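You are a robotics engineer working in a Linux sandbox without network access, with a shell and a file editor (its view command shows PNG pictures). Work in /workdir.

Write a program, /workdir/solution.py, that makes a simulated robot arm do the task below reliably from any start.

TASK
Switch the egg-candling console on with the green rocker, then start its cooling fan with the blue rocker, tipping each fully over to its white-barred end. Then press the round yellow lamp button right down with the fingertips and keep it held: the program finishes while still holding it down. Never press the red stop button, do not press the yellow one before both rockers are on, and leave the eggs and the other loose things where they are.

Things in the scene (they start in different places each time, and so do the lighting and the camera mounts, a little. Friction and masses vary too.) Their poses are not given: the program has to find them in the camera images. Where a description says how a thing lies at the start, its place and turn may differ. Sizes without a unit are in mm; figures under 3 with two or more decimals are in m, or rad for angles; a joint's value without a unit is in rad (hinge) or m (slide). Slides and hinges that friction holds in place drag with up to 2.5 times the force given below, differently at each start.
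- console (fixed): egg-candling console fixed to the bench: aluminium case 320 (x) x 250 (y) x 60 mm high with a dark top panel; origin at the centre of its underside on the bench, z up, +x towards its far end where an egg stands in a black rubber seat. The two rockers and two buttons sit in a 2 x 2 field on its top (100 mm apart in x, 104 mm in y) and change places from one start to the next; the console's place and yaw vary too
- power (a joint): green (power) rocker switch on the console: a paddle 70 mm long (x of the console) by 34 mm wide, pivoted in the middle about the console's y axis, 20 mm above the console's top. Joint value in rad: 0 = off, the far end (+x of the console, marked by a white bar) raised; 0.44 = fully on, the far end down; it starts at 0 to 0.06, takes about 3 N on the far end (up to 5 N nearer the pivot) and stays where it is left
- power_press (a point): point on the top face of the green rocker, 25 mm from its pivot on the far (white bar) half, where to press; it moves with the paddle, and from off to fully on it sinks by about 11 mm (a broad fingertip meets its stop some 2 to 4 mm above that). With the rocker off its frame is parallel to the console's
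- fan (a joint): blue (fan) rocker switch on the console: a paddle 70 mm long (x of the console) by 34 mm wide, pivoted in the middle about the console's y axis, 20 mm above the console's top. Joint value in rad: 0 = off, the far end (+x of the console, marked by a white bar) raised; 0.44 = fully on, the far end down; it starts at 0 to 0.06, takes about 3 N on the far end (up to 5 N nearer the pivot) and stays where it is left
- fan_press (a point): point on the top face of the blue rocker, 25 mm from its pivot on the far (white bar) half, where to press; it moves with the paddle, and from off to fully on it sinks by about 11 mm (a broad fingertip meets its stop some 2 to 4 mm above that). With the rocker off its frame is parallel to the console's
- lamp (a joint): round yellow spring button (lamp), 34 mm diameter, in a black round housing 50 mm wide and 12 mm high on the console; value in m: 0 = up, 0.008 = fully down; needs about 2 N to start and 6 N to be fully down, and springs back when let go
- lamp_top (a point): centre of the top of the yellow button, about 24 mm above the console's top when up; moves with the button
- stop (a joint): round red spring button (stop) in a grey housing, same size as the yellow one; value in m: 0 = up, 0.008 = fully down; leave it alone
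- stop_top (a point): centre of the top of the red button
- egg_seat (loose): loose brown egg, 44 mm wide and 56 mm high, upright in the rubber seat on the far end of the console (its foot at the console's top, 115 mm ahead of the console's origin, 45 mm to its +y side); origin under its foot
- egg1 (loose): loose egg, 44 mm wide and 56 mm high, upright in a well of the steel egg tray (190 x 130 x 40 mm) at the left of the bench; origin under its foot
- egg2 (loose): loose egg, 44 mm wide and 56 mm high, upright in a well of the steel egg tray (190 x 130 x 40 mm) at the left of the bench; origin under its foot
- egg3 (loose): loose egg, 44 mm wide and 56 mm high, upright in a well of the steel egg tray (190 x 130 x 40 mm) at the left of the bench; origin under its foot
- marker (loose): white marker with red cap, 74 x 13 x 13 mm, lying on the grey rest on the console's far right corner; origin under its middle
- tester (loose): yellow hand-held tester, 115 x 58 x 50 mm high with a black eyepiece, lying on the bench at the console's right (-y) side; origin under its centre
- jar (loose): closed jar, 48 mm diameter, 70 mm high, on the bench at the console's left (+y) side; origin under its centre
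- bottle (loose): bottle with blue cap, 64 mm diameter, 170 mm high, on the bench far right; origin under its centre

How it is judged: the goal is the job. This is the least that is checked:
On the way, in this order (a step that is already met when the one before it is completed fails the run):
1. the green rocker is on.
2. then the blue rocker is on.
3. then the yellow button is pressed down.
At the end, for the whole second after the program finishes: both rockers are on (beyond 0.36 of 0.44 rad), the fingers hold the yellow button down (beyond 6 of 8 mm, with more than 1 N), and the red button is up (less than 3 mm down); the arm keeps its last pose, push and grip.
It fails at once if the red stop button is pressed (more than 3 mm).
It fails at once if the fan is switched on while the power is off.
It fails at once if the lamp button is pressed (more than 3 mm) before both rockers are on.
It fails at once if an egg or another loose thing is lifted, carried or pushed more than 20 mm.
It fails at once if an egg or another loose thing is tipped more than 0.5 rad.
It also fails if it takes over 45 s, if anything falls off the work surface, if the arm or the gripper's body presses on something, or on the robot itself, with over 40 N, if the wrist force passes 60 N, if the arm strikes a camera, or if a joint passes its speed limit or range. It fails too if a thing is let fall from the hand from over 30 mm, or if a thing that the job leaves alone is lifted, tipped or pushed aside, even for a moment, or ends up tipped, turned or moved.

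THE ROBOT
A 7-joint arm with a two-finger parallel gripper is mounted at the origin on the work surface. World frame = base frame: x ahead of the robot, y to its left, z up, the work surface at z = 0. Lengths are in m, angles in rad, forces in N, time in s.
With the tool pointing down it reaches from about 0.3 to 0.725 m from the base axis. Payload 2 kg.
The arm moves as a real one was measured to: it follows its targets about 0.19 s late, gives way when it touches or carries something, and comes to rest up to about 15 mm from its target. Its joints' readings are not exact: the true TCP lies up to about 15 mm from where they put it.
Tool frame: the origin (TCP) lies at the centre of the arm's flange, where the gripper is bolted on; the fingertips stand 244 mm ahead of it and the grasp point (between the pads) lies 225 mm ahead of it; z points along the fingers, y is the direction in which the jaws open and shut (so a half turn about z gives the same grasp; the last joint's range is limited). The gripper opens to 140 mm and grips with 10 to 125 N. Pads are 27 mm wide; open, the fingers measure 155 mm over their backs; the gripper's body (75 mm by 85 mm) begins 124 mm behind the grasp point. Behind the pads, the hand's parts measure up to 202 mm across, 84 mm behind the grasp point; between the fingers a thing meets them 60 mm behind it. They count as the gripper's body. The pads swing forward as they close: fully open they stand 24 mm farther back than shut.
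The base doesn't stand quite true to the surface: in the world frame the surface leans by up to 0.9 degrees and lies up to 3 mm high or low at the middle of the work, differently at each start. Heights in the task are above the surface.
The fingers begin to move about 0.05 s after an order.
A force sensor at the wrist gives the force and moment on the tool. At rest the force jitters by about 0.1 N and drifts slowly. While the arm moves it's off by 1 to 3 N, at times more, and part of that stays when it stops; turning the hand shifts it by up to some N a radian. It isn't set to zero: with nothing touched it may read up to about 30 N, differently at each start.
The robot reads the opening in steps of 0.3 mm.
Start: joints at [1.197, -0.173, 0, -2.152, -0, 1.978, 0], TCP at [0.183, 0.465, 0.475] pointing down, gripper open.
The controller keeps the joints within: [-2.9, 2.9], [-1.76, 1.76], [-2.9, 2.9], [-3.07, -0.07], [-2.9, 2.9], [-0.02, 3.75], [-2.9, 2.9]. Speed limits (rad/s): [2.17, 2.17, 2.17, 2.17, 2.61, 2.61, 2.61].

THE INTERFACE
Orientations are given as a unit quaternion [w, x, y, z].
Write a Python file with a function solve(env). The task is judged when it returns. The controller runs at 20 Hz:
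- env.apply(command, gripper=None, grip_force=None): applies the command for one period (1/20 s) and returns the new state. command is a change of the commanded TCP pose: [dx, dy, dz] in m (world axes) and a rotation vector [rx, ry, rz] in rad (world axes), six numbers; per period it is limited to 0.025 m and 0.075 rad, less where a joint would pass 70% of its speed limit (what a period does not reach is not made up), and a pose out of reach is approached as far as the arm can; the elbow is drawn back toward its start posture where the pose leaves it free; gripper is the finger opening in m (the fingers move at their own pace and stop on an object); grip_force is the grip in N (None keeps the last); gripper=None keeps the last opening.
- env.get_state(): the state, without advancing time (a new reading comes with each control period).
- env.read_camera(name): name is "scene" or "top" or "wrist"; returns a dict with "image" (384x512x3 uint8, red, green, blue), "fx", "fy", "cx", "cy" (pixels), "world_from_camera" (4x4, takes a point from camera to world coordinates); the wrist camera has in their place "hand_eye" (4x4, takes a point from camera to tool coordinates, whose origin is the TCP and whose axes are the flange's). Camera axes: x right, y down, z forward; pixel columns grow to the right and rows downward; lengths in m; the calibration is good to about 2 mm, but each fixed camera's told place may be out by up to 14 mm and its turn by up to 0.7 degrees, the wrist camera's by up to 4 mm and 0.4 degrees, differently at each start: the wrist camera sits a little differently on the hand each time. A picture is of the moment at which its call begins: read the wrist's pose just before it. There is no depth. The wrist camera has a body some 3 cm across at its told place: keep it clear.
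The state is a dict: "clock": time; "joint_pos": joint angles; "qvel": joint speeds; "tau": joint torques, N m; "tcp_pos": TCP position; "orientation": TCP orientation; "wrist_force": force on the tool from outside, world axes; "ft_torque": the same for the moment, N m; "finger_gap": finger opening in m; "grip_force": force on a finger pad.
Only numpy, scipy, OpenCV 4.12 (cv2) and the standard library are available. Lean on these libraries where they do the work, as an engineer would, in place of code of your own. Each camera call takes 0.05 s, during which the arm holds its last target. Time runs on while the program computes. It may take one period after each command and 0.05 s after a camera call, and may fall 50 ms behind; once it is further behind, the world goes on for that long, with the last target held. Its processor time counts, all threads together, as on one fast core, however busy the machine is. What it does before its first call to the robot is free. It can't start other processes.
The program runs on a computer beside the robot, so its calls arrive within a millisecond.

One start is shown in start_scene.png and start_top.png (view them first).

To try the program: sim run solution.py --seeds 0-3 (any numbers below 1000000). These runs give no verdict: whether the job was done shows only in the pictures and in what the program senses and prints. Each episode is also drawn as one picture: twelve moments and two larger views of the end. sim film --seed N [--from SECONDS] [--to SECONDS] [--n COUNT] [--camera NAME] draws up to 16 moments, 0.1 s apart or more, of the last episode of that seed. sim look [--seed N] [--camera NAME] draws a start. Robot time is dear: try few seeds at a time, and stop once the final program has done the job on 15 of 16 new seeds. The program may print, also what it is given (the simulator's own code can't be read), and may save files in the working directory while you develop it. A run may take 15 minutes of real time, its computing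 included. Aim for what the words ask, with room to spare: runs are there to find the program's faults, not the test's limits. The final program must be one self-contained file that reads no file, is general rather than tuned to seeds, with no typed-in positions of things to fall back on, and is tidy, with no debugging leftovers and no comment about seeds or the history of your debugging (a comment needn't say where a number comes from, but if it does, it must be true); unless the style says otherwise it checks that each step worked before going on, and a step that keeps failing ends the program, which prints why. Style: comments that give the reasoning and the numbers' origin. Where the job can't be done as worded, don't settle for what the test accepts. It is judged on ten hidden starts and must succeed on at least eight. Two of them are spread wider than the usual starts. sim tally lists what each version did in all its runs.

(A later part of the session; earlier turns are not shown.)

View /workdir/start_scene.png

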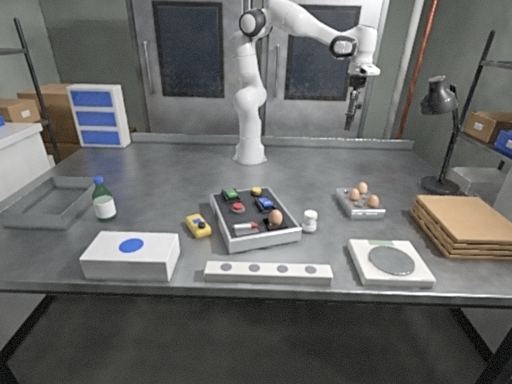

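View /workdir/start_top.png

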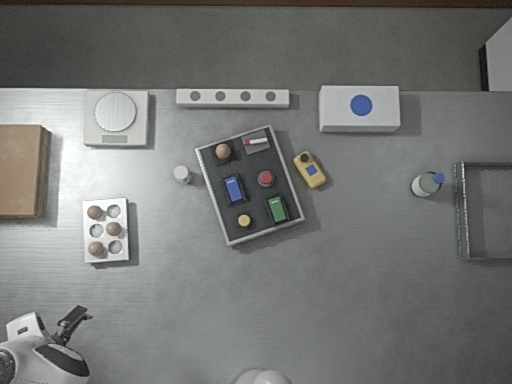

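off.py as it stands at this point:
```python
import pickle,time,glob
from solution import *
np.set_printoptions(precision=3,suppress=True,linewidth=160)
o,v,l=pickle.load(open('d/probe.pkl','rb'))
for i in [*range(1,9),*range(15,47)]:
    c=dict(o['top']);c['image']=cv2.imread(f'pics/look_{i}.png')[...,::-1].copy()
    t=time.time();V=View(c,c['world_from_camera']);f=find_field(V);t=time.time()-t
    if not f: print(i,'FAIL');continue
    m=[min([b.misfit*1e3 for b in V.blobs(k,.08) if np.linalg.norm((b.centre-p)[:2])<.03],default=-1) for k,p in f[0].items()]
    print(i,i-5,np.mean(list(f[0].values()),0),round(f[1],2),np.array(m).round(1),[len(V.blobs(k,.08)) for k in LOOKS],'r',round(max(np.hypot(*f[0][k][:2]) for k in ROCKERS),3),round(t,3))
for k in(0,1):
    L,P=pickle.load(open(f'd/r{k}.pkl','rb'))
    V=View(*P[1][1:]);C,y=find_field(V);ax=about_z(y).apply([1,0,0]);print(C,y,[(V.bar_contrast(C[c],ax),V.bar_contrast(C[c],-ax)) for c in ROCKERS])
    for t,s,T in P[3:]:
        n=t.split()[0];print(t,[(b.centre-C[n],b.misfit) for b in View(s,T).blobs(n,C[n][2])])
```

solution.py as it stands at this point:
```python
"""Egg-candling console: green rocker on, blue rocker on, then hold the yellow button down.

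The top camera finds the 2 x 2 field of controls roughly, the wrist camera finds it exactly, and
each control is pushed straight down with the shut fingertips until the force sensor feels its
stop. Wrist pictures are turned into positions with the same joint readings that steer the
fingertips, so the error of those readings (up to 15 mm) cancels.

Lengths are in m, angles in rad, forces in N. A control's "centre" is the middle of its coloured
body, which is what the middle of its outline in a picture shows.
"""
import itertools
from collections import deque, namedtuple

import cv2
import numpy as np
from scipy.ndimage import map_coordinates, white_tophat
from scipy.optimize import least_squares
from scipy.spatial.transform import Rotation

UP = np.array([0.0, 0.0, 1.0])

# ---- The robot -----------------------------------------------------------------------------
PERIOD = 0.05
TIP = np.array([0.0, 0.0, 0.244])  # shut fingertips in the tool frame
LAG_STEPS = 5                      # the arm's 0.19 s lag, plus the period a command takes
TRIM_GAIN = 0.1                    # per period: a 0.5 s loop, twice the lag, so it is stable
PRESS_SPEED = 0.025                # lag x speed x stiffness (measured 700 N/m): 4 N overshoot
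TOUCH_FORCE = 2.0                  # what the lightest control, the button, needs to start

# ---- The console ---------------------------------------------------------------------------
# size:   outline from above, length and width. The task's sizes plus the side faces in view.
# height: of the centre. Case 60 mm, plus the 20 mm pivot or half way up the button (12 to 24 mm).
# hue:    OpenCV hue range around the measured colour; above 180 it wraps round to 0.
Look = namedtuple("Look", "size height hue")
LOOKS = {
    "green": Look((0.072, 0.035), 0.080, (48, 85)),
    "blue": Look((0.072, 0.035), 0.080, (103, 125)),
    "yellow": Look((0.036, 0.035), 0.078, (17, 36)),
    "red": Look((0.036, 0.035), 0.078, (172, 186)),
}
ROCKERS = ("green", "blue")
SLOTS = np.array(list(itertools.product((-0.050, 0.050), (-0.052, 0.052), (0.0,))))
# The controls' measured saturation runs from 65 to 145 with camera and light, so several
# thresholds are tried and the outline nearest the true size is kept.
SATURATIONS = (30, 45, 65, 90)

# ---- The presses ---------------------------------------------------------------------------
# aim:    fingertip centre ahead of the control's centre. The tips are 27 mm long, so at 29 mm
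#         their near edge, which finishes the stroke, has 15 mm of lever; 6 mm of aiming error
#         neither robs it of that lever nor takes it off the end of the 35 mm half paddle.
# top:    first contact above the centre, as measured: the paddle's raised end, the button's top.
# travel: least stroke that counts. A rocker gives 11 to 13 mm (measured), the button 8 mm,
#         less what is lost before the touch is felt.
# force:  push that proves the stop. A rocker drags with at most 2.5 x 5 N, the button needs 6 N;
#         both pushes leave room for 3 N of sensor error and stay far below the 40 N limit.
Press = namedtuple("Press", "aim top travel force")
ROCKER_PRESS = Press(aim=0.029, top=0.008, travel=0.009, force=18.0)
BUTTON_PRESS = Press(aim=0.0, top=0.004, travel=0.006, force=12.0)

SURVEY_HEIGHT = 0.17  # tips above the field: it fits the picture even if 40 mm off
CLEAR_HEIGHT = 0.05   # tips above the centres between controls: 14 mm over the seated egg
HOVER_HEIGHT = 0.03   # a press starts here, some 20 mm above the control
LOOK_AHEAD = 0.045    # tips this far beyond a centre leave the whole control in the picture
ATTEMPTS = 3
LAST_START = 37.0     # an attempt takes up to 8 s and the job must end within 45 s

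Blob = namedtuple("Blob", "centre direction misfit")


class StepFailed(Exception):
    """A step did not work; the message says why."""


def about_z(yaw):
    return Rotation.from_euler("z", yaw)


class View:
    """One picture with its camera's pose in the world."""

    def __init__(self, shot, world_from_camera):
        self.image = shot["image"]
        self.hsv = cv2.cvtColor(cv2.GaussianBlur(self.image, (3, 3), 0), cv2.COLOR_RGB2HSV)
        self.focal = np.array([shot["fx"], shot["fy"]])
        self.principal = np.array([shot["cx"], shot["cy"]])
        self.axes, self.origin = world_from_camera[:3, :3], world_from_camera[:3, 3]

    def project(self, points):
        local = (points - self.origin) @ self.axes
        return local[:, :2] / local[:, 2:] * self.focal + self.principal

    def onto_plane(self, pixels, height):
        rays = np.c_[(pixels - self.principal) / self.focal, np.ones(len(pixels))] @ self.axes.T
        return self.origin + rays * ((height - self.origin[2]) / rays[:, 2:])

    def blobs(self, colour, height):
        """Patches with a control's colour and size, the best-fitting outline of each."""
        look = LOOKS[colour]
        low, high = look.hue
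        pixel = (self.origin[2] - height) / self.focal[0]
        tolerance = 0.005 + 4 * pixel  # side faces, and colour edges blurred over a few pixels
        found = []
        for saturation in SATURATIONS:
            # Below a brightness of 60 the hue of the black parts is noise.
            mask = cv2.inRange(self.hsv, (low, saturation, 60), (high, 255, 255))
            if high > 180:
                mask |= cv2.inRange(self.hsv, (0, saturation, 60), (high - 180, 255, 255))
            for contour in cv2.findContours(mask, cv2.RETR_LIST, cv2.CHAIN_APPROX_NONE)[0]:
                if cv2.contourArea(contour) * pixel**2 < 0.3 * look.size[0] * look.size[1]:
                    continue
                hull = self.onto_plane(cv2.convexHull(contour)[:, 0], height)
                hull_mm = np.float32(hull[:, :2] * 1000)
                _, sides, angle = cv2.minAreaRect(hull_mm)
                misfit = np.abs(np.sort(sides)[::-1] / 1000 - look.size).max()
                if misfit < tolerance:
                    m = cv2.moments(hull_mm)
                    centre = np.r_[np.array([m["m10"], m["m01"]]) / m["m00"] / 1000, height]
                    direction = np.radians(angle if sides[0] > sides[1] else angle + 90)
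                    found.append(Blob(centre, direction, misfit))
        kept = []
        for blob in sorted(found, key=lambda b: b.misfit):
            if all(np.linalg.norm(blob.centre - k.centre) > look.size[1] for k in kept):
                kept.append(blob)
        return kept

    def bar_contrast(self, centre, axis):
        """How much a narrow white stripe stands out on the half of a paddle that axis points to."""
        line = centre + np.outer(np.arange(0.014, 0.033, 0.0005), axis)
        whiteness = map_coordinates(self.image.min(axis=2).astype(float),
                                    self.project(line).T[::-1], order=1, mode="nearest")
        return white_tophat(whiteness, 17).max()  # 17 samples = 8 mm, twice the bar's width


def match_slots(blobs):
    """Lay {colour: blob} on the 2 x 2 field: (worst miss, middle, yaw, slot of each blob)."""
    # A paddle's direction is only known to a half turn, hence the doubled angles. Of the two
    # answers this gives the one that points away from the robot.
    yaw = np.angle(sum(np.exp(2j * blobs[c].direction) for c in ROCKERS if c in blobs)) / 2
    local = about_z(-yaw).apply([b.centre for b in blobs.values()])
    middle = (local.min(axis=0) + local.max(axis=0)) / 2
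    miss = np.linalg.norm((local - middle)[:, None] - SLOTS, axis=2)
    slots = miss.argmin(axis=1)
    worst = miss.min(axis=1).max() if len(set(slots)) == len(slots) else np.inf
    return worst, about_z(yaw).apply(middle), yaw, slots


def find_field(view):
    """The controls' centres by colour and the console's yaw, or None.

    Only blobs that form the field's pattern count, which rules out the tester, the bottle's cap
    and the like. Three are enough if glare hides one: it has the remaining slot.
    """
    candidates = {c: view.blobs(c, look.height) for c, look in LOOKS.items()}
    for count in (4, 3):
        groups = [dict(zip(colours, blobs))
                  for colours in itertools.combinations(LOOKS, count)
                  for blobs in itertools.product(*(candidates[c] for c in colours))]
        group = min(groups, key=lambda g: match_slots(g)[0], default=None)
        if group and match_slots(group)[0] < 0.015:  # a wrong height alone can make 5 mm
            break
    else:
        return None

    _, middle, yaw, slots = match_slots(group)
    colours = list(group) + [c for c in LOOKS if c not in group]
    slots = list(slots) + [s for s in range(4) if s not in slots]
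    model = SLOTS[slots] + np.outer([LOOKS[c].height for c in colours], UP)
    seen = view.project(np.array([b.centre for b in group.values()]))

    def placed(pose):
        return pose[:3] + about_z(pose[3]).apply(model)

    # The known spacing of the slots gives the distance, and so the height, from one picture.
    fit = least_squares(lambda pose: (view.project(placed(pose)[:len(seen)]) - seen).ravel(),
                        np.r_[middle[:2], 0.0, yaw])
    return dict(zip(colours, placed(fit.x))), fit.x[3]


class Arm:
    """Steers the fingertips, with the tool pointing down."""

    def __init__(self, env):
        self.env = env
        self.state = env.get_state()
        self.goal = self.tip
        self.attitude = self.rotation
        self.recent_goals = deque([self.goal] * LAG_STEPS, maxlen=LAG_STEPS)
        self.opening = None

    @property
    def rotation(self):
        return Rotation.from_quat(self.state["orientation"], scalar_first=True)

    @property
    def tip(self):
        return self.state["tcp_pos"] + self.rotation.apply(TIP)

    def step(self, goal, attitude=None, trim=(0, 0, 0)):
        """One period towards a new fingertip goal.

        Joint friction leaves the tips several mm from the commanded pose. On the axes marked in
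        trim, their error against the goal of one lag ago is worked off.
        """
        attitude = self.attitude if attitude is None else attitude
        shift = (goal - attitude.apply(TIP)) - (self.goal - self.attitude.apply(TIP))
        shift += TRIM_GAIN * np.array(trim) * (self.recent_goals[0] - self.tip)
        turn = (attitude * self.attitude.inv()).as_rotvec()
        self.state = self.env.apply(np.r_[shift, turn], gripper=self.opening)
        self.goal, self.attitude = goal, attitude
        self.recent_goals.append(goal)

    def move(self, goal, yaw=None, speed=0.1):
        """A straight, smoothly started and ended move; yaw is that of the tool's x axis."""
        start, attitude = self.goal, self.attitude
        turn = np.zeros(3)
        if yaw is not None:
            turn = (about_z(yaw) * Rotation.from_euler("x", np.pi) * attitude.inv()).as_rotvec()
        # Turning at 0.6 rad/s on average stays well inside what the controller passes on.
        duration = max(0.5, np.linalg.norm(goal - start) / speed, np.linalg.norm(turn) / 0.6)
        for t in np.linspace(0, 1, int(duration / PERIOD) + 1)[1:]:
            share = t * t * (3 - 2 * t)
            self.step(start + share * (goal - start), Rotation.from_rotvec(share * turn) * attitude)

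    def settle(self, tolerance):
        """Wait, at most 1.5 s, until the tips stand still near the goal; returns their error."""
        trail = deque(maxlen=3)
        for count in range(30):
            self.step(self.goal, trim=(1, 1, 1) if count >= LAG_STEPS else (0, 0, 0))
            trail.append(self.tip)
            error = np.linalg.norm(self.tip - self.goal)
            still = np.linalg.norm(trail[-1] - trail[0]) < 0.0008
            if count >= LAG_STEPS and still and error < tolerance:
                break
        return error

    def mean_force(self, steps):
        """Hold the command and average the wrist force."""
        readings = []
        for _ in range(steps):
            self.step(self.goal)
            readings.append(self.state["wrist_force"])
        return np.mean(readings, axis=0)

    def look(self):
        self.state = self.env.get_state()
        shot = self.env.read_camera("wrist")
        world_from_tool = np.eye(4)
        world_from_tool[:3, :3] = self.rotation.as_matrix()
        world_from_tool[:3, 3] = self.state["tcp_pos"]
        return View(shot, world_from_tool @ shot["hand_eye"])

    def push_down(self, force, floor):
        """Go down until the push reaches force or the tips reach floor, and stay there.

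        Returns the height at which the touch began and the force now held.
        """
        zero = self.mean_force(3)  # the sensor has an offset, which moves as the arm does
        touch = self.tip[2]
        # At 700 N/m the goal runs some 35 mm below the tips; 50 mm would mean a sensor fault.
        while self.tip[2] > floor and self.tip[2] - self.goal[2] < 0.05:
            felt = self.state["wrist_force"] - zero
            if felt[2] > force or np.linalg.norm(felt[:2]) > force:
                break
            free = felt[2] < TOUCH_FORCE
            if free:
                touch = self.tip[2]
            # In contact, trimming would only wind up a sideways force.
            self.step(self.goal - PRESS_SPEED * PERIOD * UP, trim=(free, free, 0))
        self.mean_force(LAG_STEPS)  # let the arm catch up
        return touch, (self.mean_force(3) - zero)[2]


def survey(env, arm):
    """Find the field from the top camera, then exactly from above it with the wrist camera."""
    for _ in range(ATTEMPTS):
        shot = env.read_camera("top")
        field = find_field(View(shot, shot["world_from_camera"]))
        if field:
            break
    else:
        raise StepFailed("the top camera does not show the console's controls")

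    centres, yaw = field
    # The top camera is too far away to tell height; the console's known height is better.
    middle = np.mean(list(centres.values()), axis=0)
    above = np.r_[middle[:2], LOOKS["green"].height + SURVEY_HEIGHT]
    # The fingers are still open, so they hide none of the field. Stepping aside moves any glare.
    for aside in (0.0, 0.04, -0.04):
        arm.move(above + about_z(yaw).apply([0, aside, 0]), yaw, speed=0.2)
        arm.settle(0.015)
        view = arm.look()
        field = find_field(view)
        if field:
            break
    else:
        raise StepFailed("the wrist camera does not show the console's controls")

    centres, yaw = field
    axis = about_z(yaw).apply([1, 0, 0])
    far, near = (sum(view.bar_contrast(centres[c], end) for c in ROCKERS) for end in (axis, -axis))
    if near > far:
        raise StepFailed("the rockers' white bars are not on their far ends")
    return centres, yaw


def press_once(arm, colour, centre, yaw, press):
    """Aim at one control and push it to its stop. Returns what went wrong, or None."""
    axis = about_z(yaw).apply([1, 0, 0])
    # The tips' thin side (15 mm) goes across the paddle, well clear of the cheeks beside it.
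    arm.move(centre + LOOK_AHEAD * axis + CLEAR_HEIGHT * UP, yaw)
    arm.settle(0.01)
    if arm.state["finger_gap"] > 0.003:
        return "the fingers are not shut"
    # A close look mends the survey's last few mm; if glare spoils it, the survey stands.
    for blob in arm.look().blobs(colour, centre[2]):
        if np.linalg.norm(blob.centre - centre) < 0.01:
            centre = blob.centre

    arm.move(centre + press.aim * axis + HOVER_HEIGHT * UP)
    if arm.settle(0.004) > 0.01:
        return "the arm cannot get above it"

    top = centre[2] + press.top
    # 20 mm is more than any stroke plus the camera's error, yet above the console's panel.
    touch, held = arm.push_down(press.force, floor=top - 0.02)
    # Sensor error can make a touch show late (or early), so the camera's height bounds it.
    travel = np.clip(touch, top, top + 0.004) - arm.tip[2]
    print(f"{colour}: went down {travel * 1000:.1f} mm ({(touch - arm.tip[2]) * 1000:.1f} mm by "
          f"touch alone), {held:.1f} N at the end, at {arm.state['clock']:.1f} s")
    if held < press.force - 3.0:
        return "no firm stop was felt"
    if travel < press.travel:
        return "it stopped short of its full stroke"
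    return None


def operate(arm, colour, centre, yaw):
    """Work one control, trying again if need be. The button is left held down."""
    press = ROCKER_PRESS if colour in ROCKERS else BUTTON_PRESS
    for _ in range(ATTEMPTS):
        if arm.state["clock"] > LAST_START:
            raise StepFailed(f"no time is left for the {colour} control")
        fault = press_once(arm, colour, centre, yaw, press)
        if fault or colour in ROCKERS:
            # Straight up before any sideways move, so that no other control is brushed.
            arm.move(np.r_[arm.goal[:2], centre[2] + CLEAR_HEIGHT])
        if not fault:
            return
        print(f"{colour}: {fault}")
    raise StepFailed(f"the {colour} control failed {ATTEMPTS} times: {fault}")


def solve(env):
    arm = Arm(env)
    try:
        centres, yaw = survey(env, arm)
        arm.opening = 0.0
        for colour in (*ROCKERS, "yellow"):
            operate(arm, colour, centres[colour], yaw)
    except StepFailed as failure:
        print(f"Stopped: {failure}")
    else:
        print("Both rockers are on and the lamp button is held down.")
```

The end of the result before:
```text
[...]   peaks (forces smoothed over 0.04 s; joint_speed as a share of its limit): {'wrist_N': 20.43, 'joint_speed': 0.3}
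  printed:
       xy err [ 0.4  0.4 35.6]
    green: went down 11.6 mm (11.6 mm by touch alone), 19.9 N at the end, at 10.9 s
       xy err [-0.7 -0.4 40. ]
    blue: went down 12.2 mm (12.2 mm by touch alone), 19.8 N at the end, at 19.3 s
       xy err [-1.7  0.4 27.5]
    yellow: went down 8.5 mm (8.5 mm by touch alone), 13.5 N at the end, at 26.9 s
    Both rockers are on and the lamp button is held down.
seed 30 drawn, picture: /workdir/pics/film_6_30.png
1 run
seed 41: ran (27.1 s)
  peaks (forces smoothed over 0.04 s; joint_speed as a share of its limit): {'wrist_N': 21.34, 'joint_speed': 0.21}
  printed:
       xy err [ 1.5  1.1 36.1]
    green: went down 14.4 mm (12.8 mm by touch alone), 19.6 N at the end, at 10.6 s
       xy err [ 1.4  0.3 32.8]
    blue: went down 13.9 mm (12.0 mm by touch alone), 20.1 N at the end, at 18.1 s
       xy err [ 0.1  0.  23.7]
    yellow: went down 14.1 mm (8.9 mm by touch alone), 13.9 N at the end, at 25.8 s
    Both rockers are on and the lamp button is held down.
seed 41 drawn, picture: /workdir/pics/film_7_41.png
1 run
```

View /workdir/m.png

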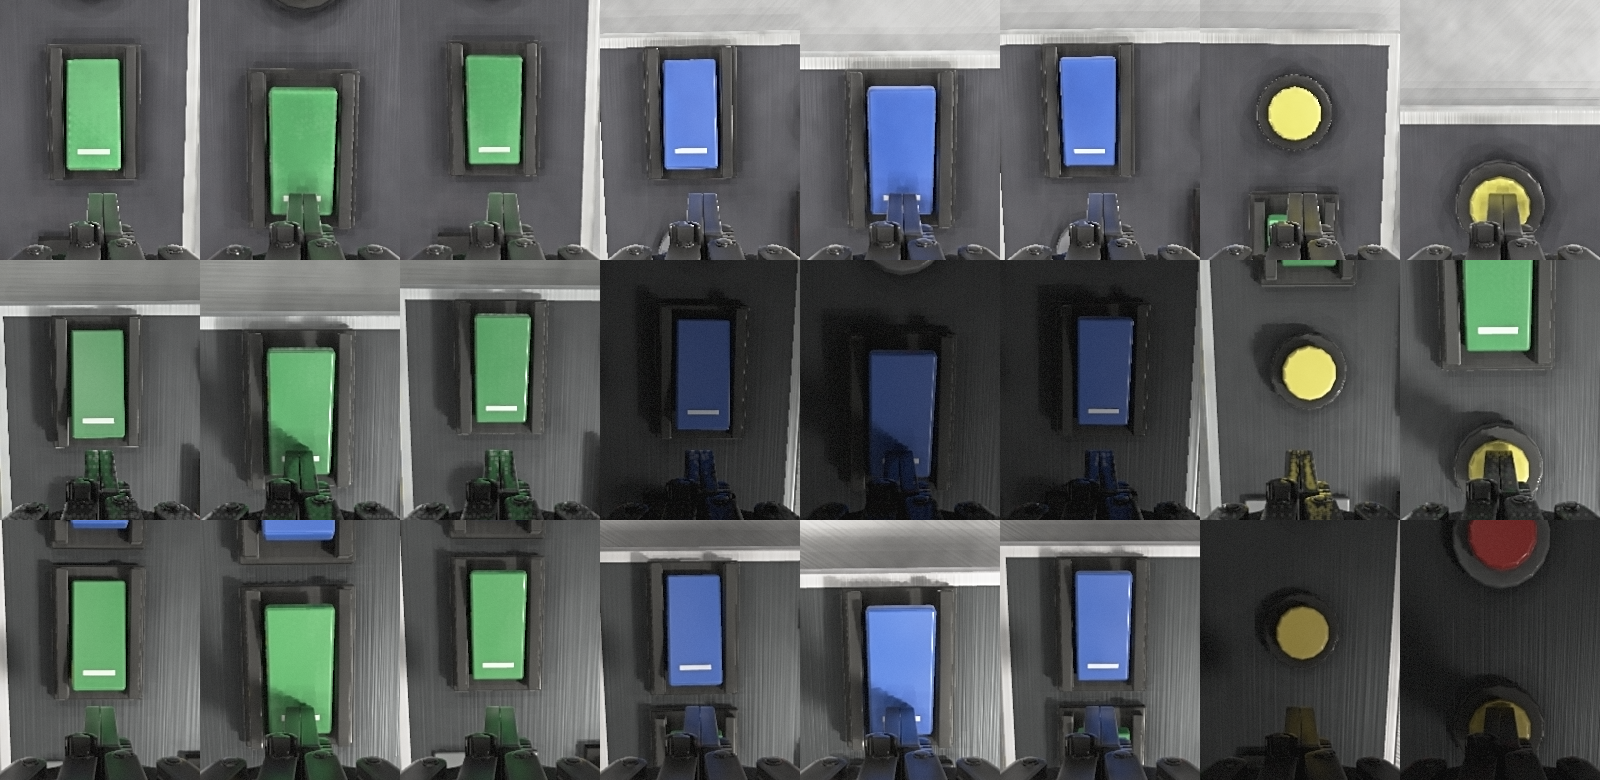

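```bash
cd /workdir; cat > off2.py <<'E'
import pickle,sys,glob
from solution import *
np.set_printoptions(precision=1,suppress=True,linewidth=160)
def angle(V,colour,c,yaw):
    # paddle tilt from the taper of its two long edges (sub-pixel colour edges)
    ch=V.image.astype(float); ch=(ch[...,1]-ch[...,0]) if colour=='green' else ch[...,2]-ch[...,0]
    lum=V.image[...,1 if colour=='green' else 2].astype(float)
    xs=np.linspace(-.027,.018,30);w=[];ys=np.linspace(-.022,.022,441)
    for x in xs:
        uv=V.project(c+about_z(yaw).apply(np.c_[np.full(441,x),ys,0*ys]))
        p=map_coordinates(ch,uv.T[::-1],order=1);m=p>np.median(p[120:320])/2
        w.append(m.sum()*1e-4)
    k,w0=np.polyfit(xs,w,1);D=V.origin[2]-c[2];off=(c-V.origin)@about_z(yaw).apply([1,0,0])
    return -np.arctan(k/w0*D/(1+k/w0*off))
S=[]
for k in range(len(glob.glob('d/s*.pkl'))):
    L,P=pickle.load(open(f'd/s{k}.pkl','rb'))
    V=View(*P[0][1:]);C,y=find_field(V);S.append(V.image);print(k,{c:v*1e3 for c,v in C.items()},y)
    for c in C: print('   survey',c,[((b.centre-C[c])*1e3,round(b.misfit*1e3,1)) for b in V.blobs(c,C[c][2]) if np.linalg.norm(b.centre-C[c])<.03])
    for i,c in((1,'green'),(3,'green'),(4,'blue'),(6,'blue'),(7,'yellow')):
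        V=View(*P[i][1:]);B=[b for b in V.blobs(c,C[c][2]) if np.linalg.norm(b.centre-C[c])<.03]
        print('  ',P[i][0],c,[((b.centre-C[c])*1e3,round(b.misfit*1e3,1)) for b in B], round(angle(V,c,B[0].centre,y)+.22,2) if B and c in ROCKERS else '')
cv2.imwrite('m.png',np.hstack(S)[...,::-1])
E
python3 off2.py
```

View /workdir/m.png

```text
0 {'green': array([675.8, -44.7,  80.4]), 'blue': array([531.7, -51.7,  80.4]), 'yellow': array([603.1,  24. ,  78.4]), 'red': array([ 604.5, -120.3,   78.4])} -0.7564183549821368
   survey green [(array([ 0.1, -0.6,  0. ]), np.float64(2.9))]
   survey blue [(array([ 0.2, -0.1,  0. ]), np.float64(2.1))]
   survey yellow [(array([-0.4,  0.4,  0. ]), np.float64(1.0))]
   survey red [(array([0.1, 0.2, 0. ]), np.float64(1.1))]
   look green [(array([-1.9,  1.7,  0. ]), np.float64(0.7))] -0.12
   after green [(array([-3. ,  2.8,  0. ]), np.float64(0.6))] 0.34
   look blue [(array([-2.1,  1.4,  0. ]), np.float64(0.8))] 0.01
   after blue [(array([-3.2,  2.8,  0. ]), np.float64(1.0))] 0.38
   look yellow [(array([-1.9,  3.2,  0. ]), np.float64(0.2))] 
1 {'green': array([589.5, -89. ,  84.2]), 'blue': array([688.6,  15.9,  84.2]), 'yellow': array([689.5, -88.1,  82.2]), 'red': array([588.6,  15. ,  82.2])} 0.008987210555384123
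   survey green [(array([ 0.6, -0.1,  0. ]), np.float64(0.8))]
   survey blue [(array([-0.1, -0.1,  0. ]), np.float64(1.3))]
   survey yellow [(array([-0.1, -0.3,  0. ]), np.float64(0.3))]
   survey red [(array([-0.3,  0.3,  0. ]), np.float64(0.8))]
   look green [(array([-0.4,  2.4,  0. ]), np.float64(0.8))] -0.01
   after green [(array([-2.3,  2.7,  0. ]), np.float64(2.2))] 0.62
   look blue [(array([-0.2,  3.9,  0. ]), np.float64(3.0))] 0.03
   after blue [(array([-1.5,  3.9,  0. ]), np.float64(5.5))] 0.46
   look yellow [(array([-1.3,  3.1,  0. ]), np.float64(0.0))] 
2 {'green': array([543.8, 115.7,  89.3]), 'blue': array([457.6,  65.1,  89.3]), 'yellow': array([491.2, 205.4,  87.3]), 'red': array([404.9, 154.8,  87.3])} 0.53073926884826
   survey green [(array([ 0.9, -0.4,  0. ]), np.float64(2.0))]
   survey blue [(array([-0. ,  0.2,  0. ]), np.float64(1.4))]
   survey yellow [(array([-0.3, -0.6,  0. ]), np.float64(2.1))]
   survey red [(array([-0.2,  0.5,  0. ]), np.float64(1.3))]
   look green [(array([-1.6, -0.3,  0. ]), np.float64(1.2))] 0.04
   after green [(array([-3.4, -1.1,  0. ]), np.float64(1.1))] 0.37
   look blue [(array([-2. , -0.1,  0. ]), np.float64(0.8))] 0.02
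   after blue [(array([-3.9, -0.8,  0. ]), np.float64(1.2))] 0.36
   look yellow [(array([-2.7,  1. ,  0. ]), np.float64(2.7))]
```

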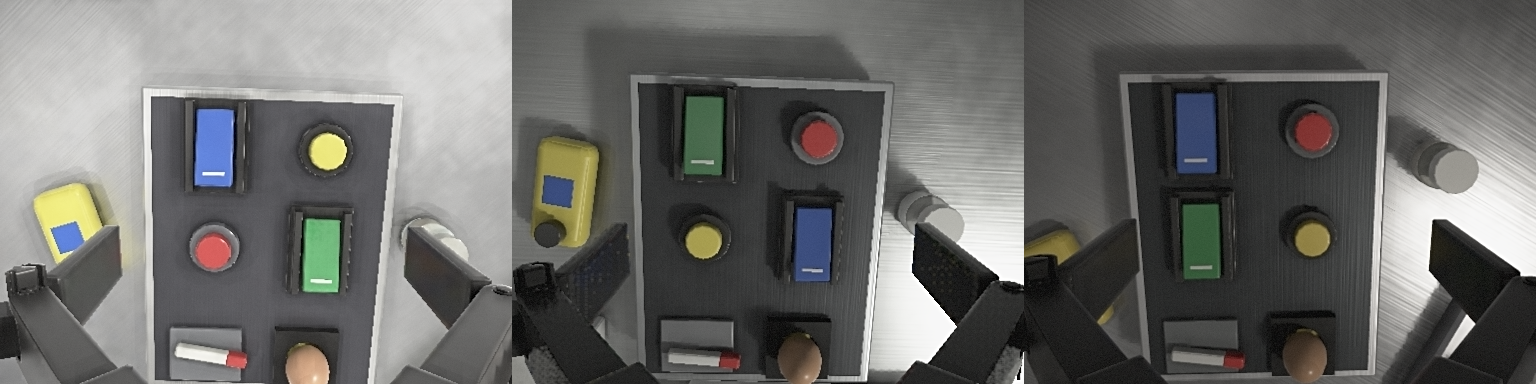

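```bash
cd /workdir; python3 - <<'E'
s=open('solution.py').read()
def rep(a,b):
    global s
    assert a in s,a
    s=s.replace(a,b)
rep("""            # Below a brightness of 60 the hue of the black parts is noise.
            mask = cv2.inRange(self.hsv, (low, saturation, 60), (high, 255, 255))
            if high > 180:
                mask |= cv2.inRange(self.hsv, (0, saturation, 60), (high - 180, 255, 255))
""","""            mask = cv2.inRange(self.hsv, (low, saturation, value), (high, 255, 255))
            if high > 180:
                mask |= cv2.inRange(self.hsv, (0, saturation, value), (high - 180, 255, 255))
""")
rep("for saturation in SATURATIONS:","for saturation, value in itertools.product(SATURATIONS, BRIGHTNESSES):")
rep("""# The controls' measured saturation runs from 65 to 145 with camera and light, so several
# thresholds are tried and the outline nearest the true size is kept.
SATURATIONS = (30, 45, 65, 90)
""","""# The controls' measured saturation runs from 65 to 145 with camera and light, and glare on the
# bench makes the camera darken the rest by half. So several thresholds are tried, and the
# outline nearest the true size is kept.
SATURATIONS = (30, 45, 65, 90)
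BRIGHTNESSES = (25, 60)
""")
rep("""    top = centre[2] + press.top
    # 20 mm is more than any stroke plus the camera's error, yet above the console's panel.
    touch, held = arm.push_down(press.force, floor=top - 0.02)
    # Sensor error can make a touch show late (or early), so the camera's height bounds it.
    travel = np.clip(touch, top, top + 0.004) - arm.tip[2]
""","""    # The stops lie some 5 mm below the centre and the panel 18 to 20 mm: past 16 mm it's a miss.
    touch, held = arm.push_down(press.force, floor=centre[2] - 0.016)
    # Force sensor error can make the touch show late or early, so the height from the camera
    # (measured good to about 5 mm) bounds it.
    top = centre[2] + press.top
    travel = np.clip(touch, top, top + 0.007) - arm.tip[2]
""")
rep("A rocker gives 11 to 13 mm (measured)","A rocker gives 11 to 15 mm (measured)")
open('solution.py','w').write(s)
E
cat > off3.py <<'E'
import pickle,glob,time
from solution import *
o,v,l=pickle.load(open('d/probe.pkl','rb'))
S=[]
for i in [*range(1,9),*range(15,47)]:
    c=dict(o['top']);c['image']=cv2.imread(f'pics/look_{i}.png')[...,::-1].copy();S.append(('top',c,c['world_from_camera']))
for k in range(3): S.append(pickle.load(open(f'd/s{k}.pkl','rb'))[1][0])
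for k in range(2): S.append(pickle.load(open(f'd/r{k}.pkl','rb'))[1][1])
rng=np.random.default_rng(0);tm=0
for name,g in [('x.35',.35),('x.6',.6),('x1.4',1.4),('warm',(1.1,1,.87)),('cold',(.88,1,1.12)),('grn',(.93,1.07,.93))]+[(c,1) for c in LOOKS]:
    E={'top':[],'w':[]}
    for t,c,T in S:
        V=View(c,T);f0=find_field(V)
        im=np.clip(c['image']*np.array(g)+rng.normal(0,2,c['image'].shape),0,255).astype(np.uint8)
        if name in LOOKS: cv2.circle(im,tuple(V.project(f0[0][name][None])[0].astype(int).tolist()),14 if t=='top' else 45,(230,230,230),-1)
        t0=time.time();f=find_field(View(dict(c,image=im),T));tm=max(tm,time.time()-t0)
        E['top' if t=='top' else 'w'].append([max(np.linalg.norm((f[0][k]-f0[0][k])[:2]) for k in LOOKS),abs(f[0]['red'][2]-f0[0]['red'][2])] if f else [np.nan]*2)
    print(name,{k:(int(np.isnan(e).sum()/2),np.round(np.nanmax(e,0)*1e3,1)) for k,e in E.items()})
print(tm)
E
python3 off3.py; python3 off2.py | grep -v survey
```

```text
x.35 {'top': (0, array([ 8.8, 34.3])), 'w': (0, array([0.9, 1.7]))}
x.6 {'top': (0, array([ 7. , 38.4])), 'w': (0, array([0.8, 2.7]))}
x1.4 {'top': (0, array([ 9.5, 49.6])), 'w': (0, array([1.4, 2.7]))}
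warm {'top': (0, array([212.4,  56.8])), 'w': (0, array([1.2, 4.6]))}
cold {'top': (19, array([217.3, 136.1])), 'w': (0, array([2.6, 5.7]))}
grn {'top': (20, array([184.8, 140.1])), 'w': (0, array([1. , 3.6]))}
green {'top': (1, array([ 7.7, 41.9])), 'w': (0, array([1.1, 1.1]))}
blue {'top': (0, array([ 9. , 40.2])), 'w': (0, array([1.2, 2.6]))}
yellow {'top': (0, array([ 9.1, 45.9])), 'w': (0, array([1.2, 2.3]))}
red {'top': (0, array([ 8.4, 40.3])), 'w': (0, array([1.1, 1.8]))}
0.34812188148498535
0 {'green': array([675.9, -45.2,  79.5]), 'blue': array([531.7, -51.8,  79.5]), 'yellow': array([603.4,  23.6,  77.5]), 'red': array([ 604.3, -120.6,   77.5])} -0.7595626429318793
   look green [(array([-1.9,  2.2,  0. ]), np.float64(0.8))] -0.11
   after green [(array([-3. ,  3.3,  0. ]), np.float64(0.5))] 0.34
   look blue [(array([-2.1,  1.5,  0. ]), np.float64(0.9))] 0.0
   after blue [(array([-3.2,  2.9,  0. ]), np.float64(1.1))] 0.38
   look yellow [(array([-2.1,  3.5,  0. ]), np.float64(0.3))] 
1 {'green': array([589.5, -89. ,  84.2]), 'blue': array([688.6,  15.9,  84.2]), 'yellow': array([689.5, -88.1,  82.2]), 'red': array([588.6,  15. ,  82.2])} 0.008987210555384123
   look green [(array([-0.4,  2.4,  0. ]), np.float64(0.8))] -0.01
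   after green [(array([-2.3,  2.7,  0. ]), np.float64(2.2))] 0.62
   look blue [(array([-0.5,  3.8,  0. ]), np.float64(1.2))] 0.05
   after blue [(array([-1.5,  3.4,  0. ]), np.float64(1.0))] 0.47
   look yellow [(array([-1.3,  3.1,  0. ]), np.float64(0.0))] 
2 {'green': array([544. , 116. ,  88.4]), 'blue': array([458.1,  64.8,  88.4]), 'yellow': array([490.8, 205.4,  86.4]), 'red': array([404.9, 154.2,  86.4])} 0.5367374033736816
   look green [(array([-1.7, -0.5,  0. ]), np.float64(1.0))] 0.04
   after green [(array([-3.5, -1.3,  0. ]), np.float64(0.8))] 0.36
   look blue [(array([-2.5,  0.3,  0. ]), np.float64(0.9))] 0.01
   after blue [(array([-4.3, -0.5,  0. ]), np.float64(1.0))] 0.37
   look yellow [(array([-2.2,  1.3,  0. ]), np.float64(0.1))]
```

```bash
cd /workdir; python3 - <<'E'
s=open('solution.py').read()
a="""        self.image = shot["image"]
"""
b="""        # Most of any picture is grey bench or panel, so its median shows the light's tint.
        tint = np.maximum(np.median(shot["image"][::4, ::4], axis=(0, 1)), 1)
        self.image = cv2.transform(shot["image"], np.diag(tint.mean() / tint))
"""
assert a in s
open('solution.py','w').write(s.replace(a,b))
E
python3 off3.py; python3 off.py | head -40 | cut -c1-100 | awk 'NR%4==0'
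```

```text
x.35 {'top': (0, array([11.6, 39.3])), 'w': (0, array([1.1, 1.7]))}
x.6 {'top': (0, array([10.6, 33.8])), 'w': (0, array([0.9, 1.1]))}
x1.4 {'top': (0, array([ 8.4, 48.9])), 'w': (0, array([1.7, 3.2]))}
warm {'top': (0, array([ 6.6, 47.1])), 'w': (0, array([0.3, 1.5]))}
cold {'top': (0, array([ 5. , 39.9])), 'w': (0, array([0.6, 0.5]))}
grn {'top': (0, array([ 7.4, 30.5])), 'w': (0, array([0.9, 0.6]))}
green {'top': (0, array([ 6.1, 25.3])), 'w': (0, array([1.2, 2.3]))}
blue {'top': (2, array([ 9.2, 39.4])), 'w': (0, array([0.8, 1.7]))}
yellow {'top': (0, array([ 9.1, 44.2])), 'w': (0, array([1.2, 1.9]))}
red {'top': (0, array([ 8.8, 56.6])), 'w': (0, array([1.2, 1.8]))}
0.023561477661132812
4 -1 [0.527 0.084 0.083] -0.44 [8.  5.8 3.1 1.6] [2, 1, 2, 2] r 0.526 0.016
8 3 [ 0.533 -0.007  0.099] 0.16 [6.1 8.1 1.7 1.3] [2, 1, 2, 2] r 0.576 0.013
18 13 [0.618 0.058 0.083] -0.18 [3.3 5.5 1.3 1. ] [1, 1, 2, 2] r 0.658 0.012
22 17 [ 0.578 -0.129  0.123] -0.4 [5.2 7.3 3.6 4. ] [1, 1, 3, 2] r 0.652 0.014
26 21 [0.577 0.099 0.096] -0.05 [6.3 9.2 4.4 2.4] [1, 1, 2, 2] r 0.647 0.012
30 25 [ 0.627 -0.07   0.101] 0.4 [9.  7.5 2.3 1.8] [1, 1, 2, 2] r 0.653 0.015
34 29 [ 0.527 -0.024  0.122] 0.03 [7.1 7.8 4.6 1.3] [1, 1, 5, 2] r 0.584 0.015
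38 33 [ 0.533 -0.032  0.128] 0.08 [7.4 8.5 3.6 1.5] [1, 1, 2, 2] r 0.579 0.012
42 37 [0.553 0.077 0.121] 0.38 [10.6  6.7  4.7  3.3] [1, 1, 2, 2] r 0.62 0.013
46 41 [0.484 0.134 0.129] 0.54 [4.1 5.8 2.5 2.2] [1, 1, 2, 2] r 0.565 0.012
```

```bash
cd /workdir; cat solution.py > inj.py; cat >> inj.py <<'E'

_pd=Arm.push_down;N=[0]
def pd(s,*a,**k):
    N[0]+=1
    if N[0]==1: s.move(s.goal+s.attitude.apply([-.01,.027,0]));s.settle(.003)
    return _pd(s,*a,**k)
Arm.push_down=pd
E
sim run inj.py --seeds 2; sim run solution.py --seeds 1000-1003
```

```text
seed 2: ran (24.7 s)
  peaks (forces smoothed over 0.04 s; joint_speed as a share of its limit): {'wrist_N': 21.44, 'joint_speed': 0.21}
  printed:
    green: went down 11.2 mm (1.4 mm by touch alone), 20.0 N at the end, at 10.1 s
    blue: went down 12.9 mm (12.9 mm by touch alone), 19.6 N at the end, at 17.1 s
    yellow: went down 8.7 mm (8.5 mm by touch alone), 14.3 N at the end, at 23.4 s
    Both rockers are on and the lamp button is held down.
seed 2 drawn, picture: /workdir/pics/film_8_2.png
1 run
seed 1000: ran (27.0 s)
  peaks (forces smoothed over 0.04 s; joint_speed as a share of its limit): {'wrist_N': 20.57, 'joint_speed': 0.22}
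  printed:
    green: went down 12.6 mm (12.6 mm by touch alone), 19.7 N at the end, at 11.7 s
    blue: went down 10.2 mm (5.9 mm by touch alone), 20.1 N at the end, at 19.9 s
    yellow: went down 9.2 mm (6.8 mm by touch alone), 11.3 N at the end, at 25.7 s
    Both rockers are on and the lamp button is held down.
seed 1001: ran (24.35 s)
  peaks (forces smoothed over 0.04 s; joint_speed as a share of its limit): {'wrist_N': 20.47, 'joint_speed': 0.24}
  printed:
    green: went down 13.5 mm (10.7 mm by touch alone), 19.8 N at the end, at 9.7 s
    blue: went down 14.9 mm (11.0 mm by touch alone), 19.2 N at the end, at 16.7 s
    yellow: went down 11.9 mm (7.1 mm by touch alone), 13.6 N at the end, at 23.1 s
    Both rockers are on and the lamp button is held down.
seed 1002: ran (27.05 s)
  peaks (forces smoothed over 0.04 s; joint_speed as a share of its limit): {'wrist_N': 20.22, 'joint_speed': 0.25}
  printed:
    green: went down 15.5 mm (12.5 mm by touch alone), 19.8 N at the end, at 11.8 s
    blue: went down 15.0 mm (13.5 mm by touch alone), 19.6 N at the end, at 19.3 s
    yellow: went down 13.2 mm (7.4 mm by touch alone), 13.4 N at the end, at 25.8 s
    Both rockers are on and the lamp button is held down.
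seed 1003: ran (23.1 s)
  peaks (forces smoothed over 0.04 s; joint_speed as a share of its limit): {'wrist_N': 20.72, 'joint_speed': 0.24}
  printed:
    green: went down 10.4 mm (10.4 mm by touch alone), 19.9 N at the end, at 9.3 s
    blue: went down 12.8 mm (12.8 mm by touch alone), 19.7 N at the end, at 15.7 s
    yellow: went down 7.3 mm (7.3 mm by touch alone), 14.0 N at the end, at 21.8 s
    Both rockers are on and the lamp button is held down.
seed 1000 drawn, picture: /workdir/pics/film_12_1000.png
seed 1001 drawn, picture: /workdir/pics/film_12_1001.png
seed 1002 drawn, picture: /workdir/pics/film_12_1002.png
seed 1003 drawn, picture: /workdir/pics/film_12_1003.png
4 run
```

View /workdir/pics/film_12_1000.png

```bash
cd /workdir; sim film --seed 2 --from 7 --to 11.5 --n 6 --camera wrist; cat solution.py tail.txt > dev.py; sim run dev.py --seeds 1000; python3 off2.py | tail -10; python3 -c "
import pickle,cv2,numpy as np
np.set_printoptions(precision=1,suppress=True,linewidth=200)
L,P=pickle.load(open('d/s3.pkl','rb'))
cv2.imwrite('m.png',np.hstack([p[1]['image'][20:280,160:360] for p in P[1:9]])[...,::-1])
for c,g,t,f in L[::2]:
  if t[2]<.118 and c>12: print(round(c,2),(t-g)*1e3,round(t[2]*1e3,1),f)
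"
```

View /workdir/m.png

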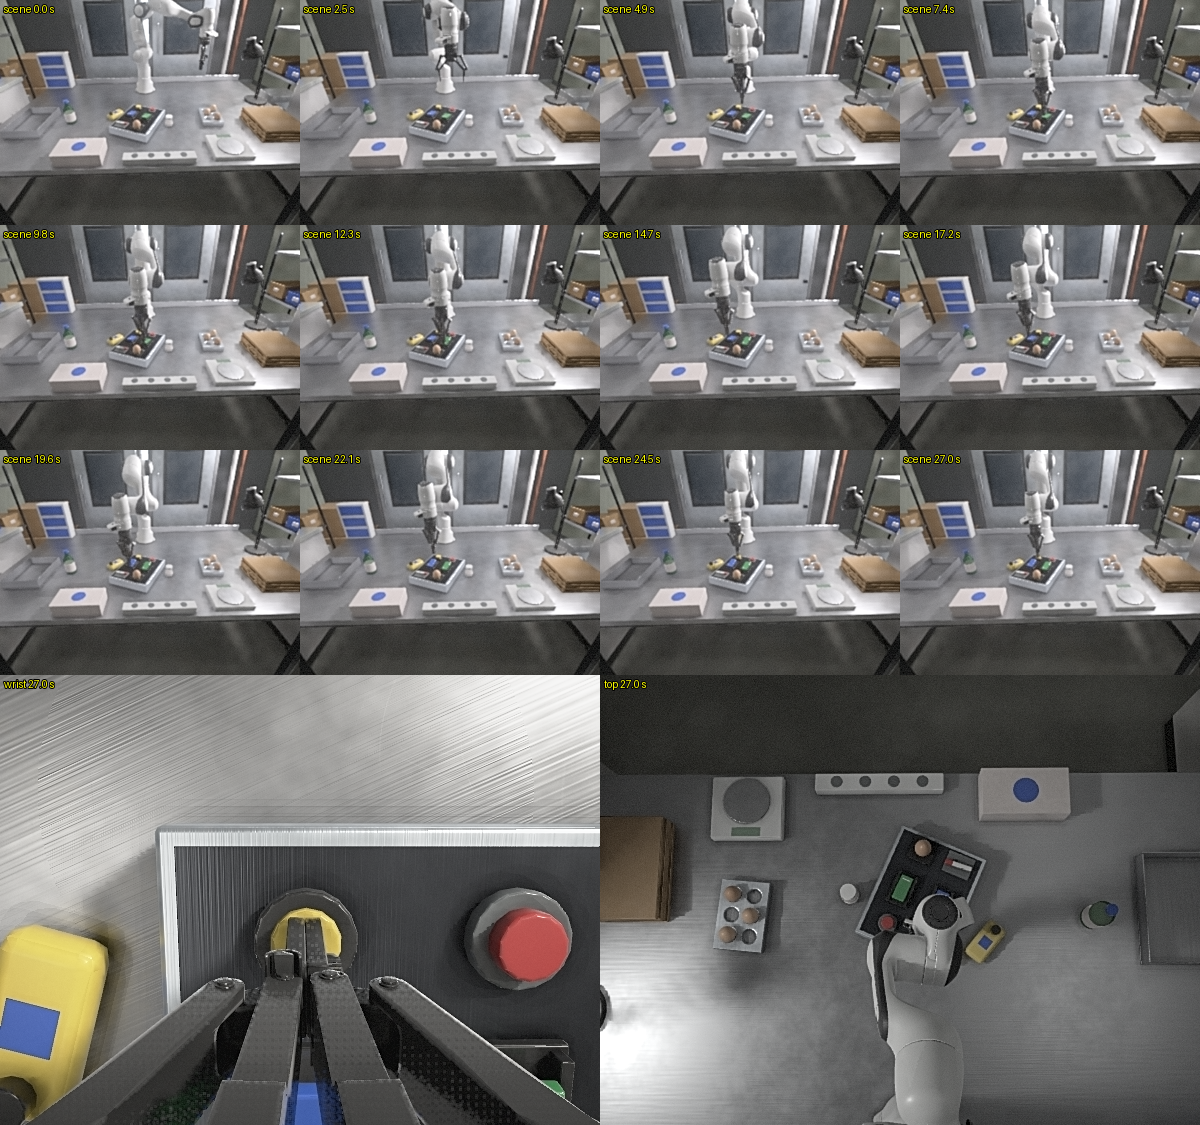

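```text
picture: /workdir/pics/part_0_2.png
seed 1000: ran (27.6 s)
  peaks (forces smoothed over 0.04 s; joint_speed as a share of its limit): {'wrist_N': 20.75, 'joint_speed': 0.23}
  printed:
       xy err [ 0.4 -1.  37.8]
    green: went down 12.6 mm (12.6 mm by touch alone), 19.7 N at the end, at 11.7 s
       xy err [-0.2 -0.4 36.2]
    blue: went down 10.6 mm (10.6 mm by touch alone), 19.9 N at the end, at 19.1 s
       xy err [ 0.1  0.4 23.4]
    yellow: went down 9.3 mm (7.8 mm by touch alone), 14.5 N at the end, at 26.2 s
    Both rockers are on and the lamp button is held down.
seed 1000 drawn, picture: /workdir/pics/film_13_1000.png
1 run
3 {'green': array([606.9,   7.9,  83.3]), 'blue': array([564.6, -87.1,  83.3]), 'yellow': array([473.3, -46.5,  81.3]), 'red': array([515.5,  48.5,  81.3])} -0.41815985947866974
   survey green [(array([-1. , -0.2,  0. ]), np.float64(2.0))]
   survey blue [(array([ 1.2, -0.9,  0. ]), np.float64(5.0))]
   survey yellow [(array([-0.1,  0.9,  0. ]), np.float64(0.4))]
   survey red [(array([-0., -0.,  0.]), np.float64(0.5))]
   look green [(array([-0.8,  1.7,  0. ]), np.float64(0.1))] -0.03
   after green [(array([-2.3,  2.6,  0. ]), np.float64(1.4))] 0.43
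   look blue [(array([-1.3,  0.7,  0. ]), np.float64(1.2))] -0.02
   after blue [(array([-2.9,  1.6,  0. ]), np.float64(1.1))] 0.39
   look yellow [(array([-1.6,  2.2,  0. ]), np.float64(0.2))] 
12.05 [ 0.5 -1.   8. ] 81.5 [-9.8 -4.  -7.3]
12.15 [ 0.7 -0.9 -6.4] 81.8 [ -8.8  -4.1 -14. ]
12.25 [  1.3  -0.8 -20.4] 82.6 [ -7.1  -4.3 -19.1]
12.35 [  4.5  -0.3 -28.9] 87.4 [ -5.9  -3.4 -19.3]
12.45 [  6.6   0.1 -28.7] 97.9 [ -6.5  -3.6 -19.7]
12.55 [  7.7   0.4 -20.8] 111.6 [ -6.6  -4.2 -19.3]
15.55 [ 6.3 -2.6  0.6] 113.9 [ -7.7  -3.5 -19.3]
15.65 [ 3.7 -1.5 -2. ] 111.3 [ -7.1  -3.5 -19. ]
15.75 [ 2.7 -1.  -2.1] 111.2 [ -6.8  -3.7 -18.7]
15.85 [ 2.6 -0.9 -1.2] 112.1 [ -6.6  -3.9 -18.6]
15.95 [ 2.6 -0.8 -0.3] 113.0 [ -6.6  -3.4 -18.7]
16.05 [ 2.5 -0.5  2.7] 113.5 [ -6.5  -3.6 -18.7]
16.15 [ 2.2 -0.3  4.7] 113.0 [ -6.4  -3.7 -18.6]
16.25 [ 1.7 -0.   5.6] 111.4 [ -6.6  -3.2 -18.4]
16.35 [0.8 0.3 5.9] 109.2 [ -6.7  -2.7 -19.2]
16.45 [-0.2  0.5  6.2] 106.9 [ -7.3  -4.3 -18.8]
16.55 [-1.   0.6  6.6] 104.9 [ -6.7  -3.9 -19. ]
16.65 [-1.7  0.6  7.3] 103.0 [ -6.4  -3.8 -18.2]
16.75 [-2.3  0.6  8.1] 101.4 [ -6.4  -3.8 -18.7]
16.85 [-2.8  0.7  9.1] 99.9 [ -6.4  -3.5 -18.1]
16.95 [-3.   0.7 10. ] 98.3 [ -6.9  -4.  -18.5]
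17.05 [-2.9  0.7 10.5] 96.3 [ -7.2  -3.8 -18.6]
17.15 [-2.5  0.6 10.7] 93.9 [ -6.9  -3.9 -17.3]
17.25 [-2.1  0.4 11.8] 92.6 [ -6.8  -3.8 -17. ]
17.35 [-1.7  0.2 13.1] 91.4 [ -7.   -3.2 -16.2]
17.45 [-1.3  0.1 14. ] 89.8 [ -7.3  -3.8 -15.6]
17.55 [-0.9 -0.1 14.3] 87.6 [ -6.6  -3.5 -16.1]
17.65 [-0.6 -0.3 14.5] 85.2 [ -7.3  -3.5 -14.4]
17.75 [-0.3 -0.4 15.8] 84.0 [ -7.1  -4.2 -14.1]
17.85 [-0.2 -0.4 17.3] 83.1 [ -7.3  -3.6 -13.3]
17.95 [-0.1 -0.4 19.1] 82.4 [ -8.9  -3.5 -10.6]
18.05 [-0.1 -0.5 21.6] 82.4 [-8.7 -3.5 -9.7]
18.15 [-0.1 -0.4 24.1] 82.3 [-8.7 -3.4 -8.3]
18.25 [-0.1 -0.5 26.5] 82.3 [-9.2 -3.4 -6.5]
18.35 [-0.1 -0.5 28.9] 82.2 [-9.7 -3.5 -4.9]
18.45 [-0.1 -0.4 31.4] 82.1 [-10.   -3.3  -3.5]
18.55 [-0.2 -0.4 33.8] 82.1 [-10.4  -3.1  -1.8]
18.65 [-0.2 -0.4 36.2] 82.0 [-11.   -3.2  -0.3]
18.75 [-0.2 -0.4 36.2] 81.9 [-11.5  -3.2   1.2]
18.85 [-0.2 -0.4 36.2] 81.9 [-11.4  -3.5   1.5]
18.95 [-0.2 -0.4 36.2] 81.9 [-11.5  -3.3   1.3]
19.05 [-0.2 -0.4 36.2] 81.9 [-11.5  -3.2   1.3]
19.2 [-0.2 -0.4 32.8] 81.9 [-11.4  -3.2   1.4]
19.3 [-0.1 -0.4 24. ] 82.0 [-11.4  -3.3  -0.5]
19.4 [-0.  -0.5 11.5] 82.2 [-10.8  -3.5  -5.7]
19.5 [ 0.1 -0.5 -3.1] 82.6 [ -9.6  -3.2 -12.1]
19.6 [  0.4  -0.4 -17.9] 83.1 [ -6.7  -3.5 -19.4]
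19.7 [  3.2  -0.3 -28.4] 86.6 [ -6.3  -3.7 -20.1]
19.8 [  5.9  -0.1 -30. ] 96.0 [ -6.9  -3.4 -19.3]
19.9 [  7.4  -0.  -22.9] 109.5 [ -6.3  -3.  -17.9]
22.9 [15.  -7.   1.2] 112.5 [ -5.9  -1.5 -18.5]
23.0 [ 6.3 -2.9 -2. ] 109.3 [ -6.7  -2.6 -19.7]
23.1 [ 2.  -1.5 -2.2] 109.1 [ -6.2  -3.8 -18.9]
23.2 [ 0.8 -1.5 -1.1] 110.2 [ -7.   -3.4 -18.3]
23.3 [ 0.8 -1.5 -0.1] 111.2 [ -6.4  -3.6 -18.7]
23.4 [ 1.  -1.5  0.3] 111.6 [ -6.6  -3.6 -18.3]
23.5 [ 1.  -1.5  0.3] 111.6 [ -6.3  -3.6 -18.5]
23.6 [ 0.8 -1.5  2.7] 111.5 [ -6.4  -3.6 -18.8]
23.7 [ 0.7 -1.5  4.7] 111.0 [ -6.7  -4.1 -18.6]
23.8 [ 0.4 -1.4  5.9] 109.7 [ -6.2  -4.2 -18.4]
23.9 [-0.3 -1.1  6.7] 107.9 [ -7.   -3.9 -18.9]
24.0 [-1.1 -0.7  7.3] 106.1 [ -6.3  -3.2 -18.8]
24.1 [-1.7 -0.3  8. ] 104.3 [ -6.6  -2.5 -18.5]
24.2 [-2.2  0.   8.9] 102.7 [ -6.4  -3.4 -18.4]
24.3 [-2.4  0.2  9.7] 101.0 [ -6.4  -3.3 -19.1]
24.4 [-2.3  0.4 10.1] 98.9 [ -6.6  -3.9 -18.6]
24.5 [-2.   0.4 10.3] 96.5 [ -6.   -4.1 -19.1]
24.6 [-1.5  0.4 10.2] 94.0 [ -6.4  -3.9 -19.5]
24.7 [-1.1  0.5 10.1] 91.3 [ -6.   -3.1 -19.6]
24.8 [-0.6  0.4 10. ] 88.7 [ -6.5  -3.4 -19.1]
24.9 [-0.3  0.4  9.9] 86.2 [ -6.8  -3.2 -19. ]
25.0 [-0.1  0.4 10. ] 83.8 [ -7.7  -3.  -17.2]
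25.1 [-0.   0.4 11.2] 82.5 [ -7.4  -3.2 -15.7]
25.2 [-0.   0.4 12.8] 81.6 [ -7.5  -3.7 -15.3]
25.3 [-0.   0.4 14.1] 80.4 [ -7.6  -3.9 -14.5]
25.4 [-0.   0.4 15.2] 78.9 [ -7.9  -3.6 -13.8]
25.5 [ 0.   0.5 16.2] 77.4 [ -8.1  -3.5 -13.3]
25.6 [ 0.1  0.4 17.3] 76.0 [-10.2  -3.1  -6.5]
25.7 [ 0.1  0.5 19.8] 76.1 [-10.6  -3.3  -7.1]
25.8 [ 0.1  0.5 22.3] 76.0 [-10.2  -3.2  -6.7]
25.9 [ 0.1  0.4 23.4] 76.0 [-11.3  -3.   -4.5]
26.0 [ 0.1  0.4 23.4] 75.9 [-11.5  -3.1  -3.8]
26.1 [ 0.1  0.4 23.4] 75.9 [-11.3  -3.3  -3.8]
26.2 [ 0.1  0.4 23.4] 75.9 [-11.6  -3.2  -3.9]
```

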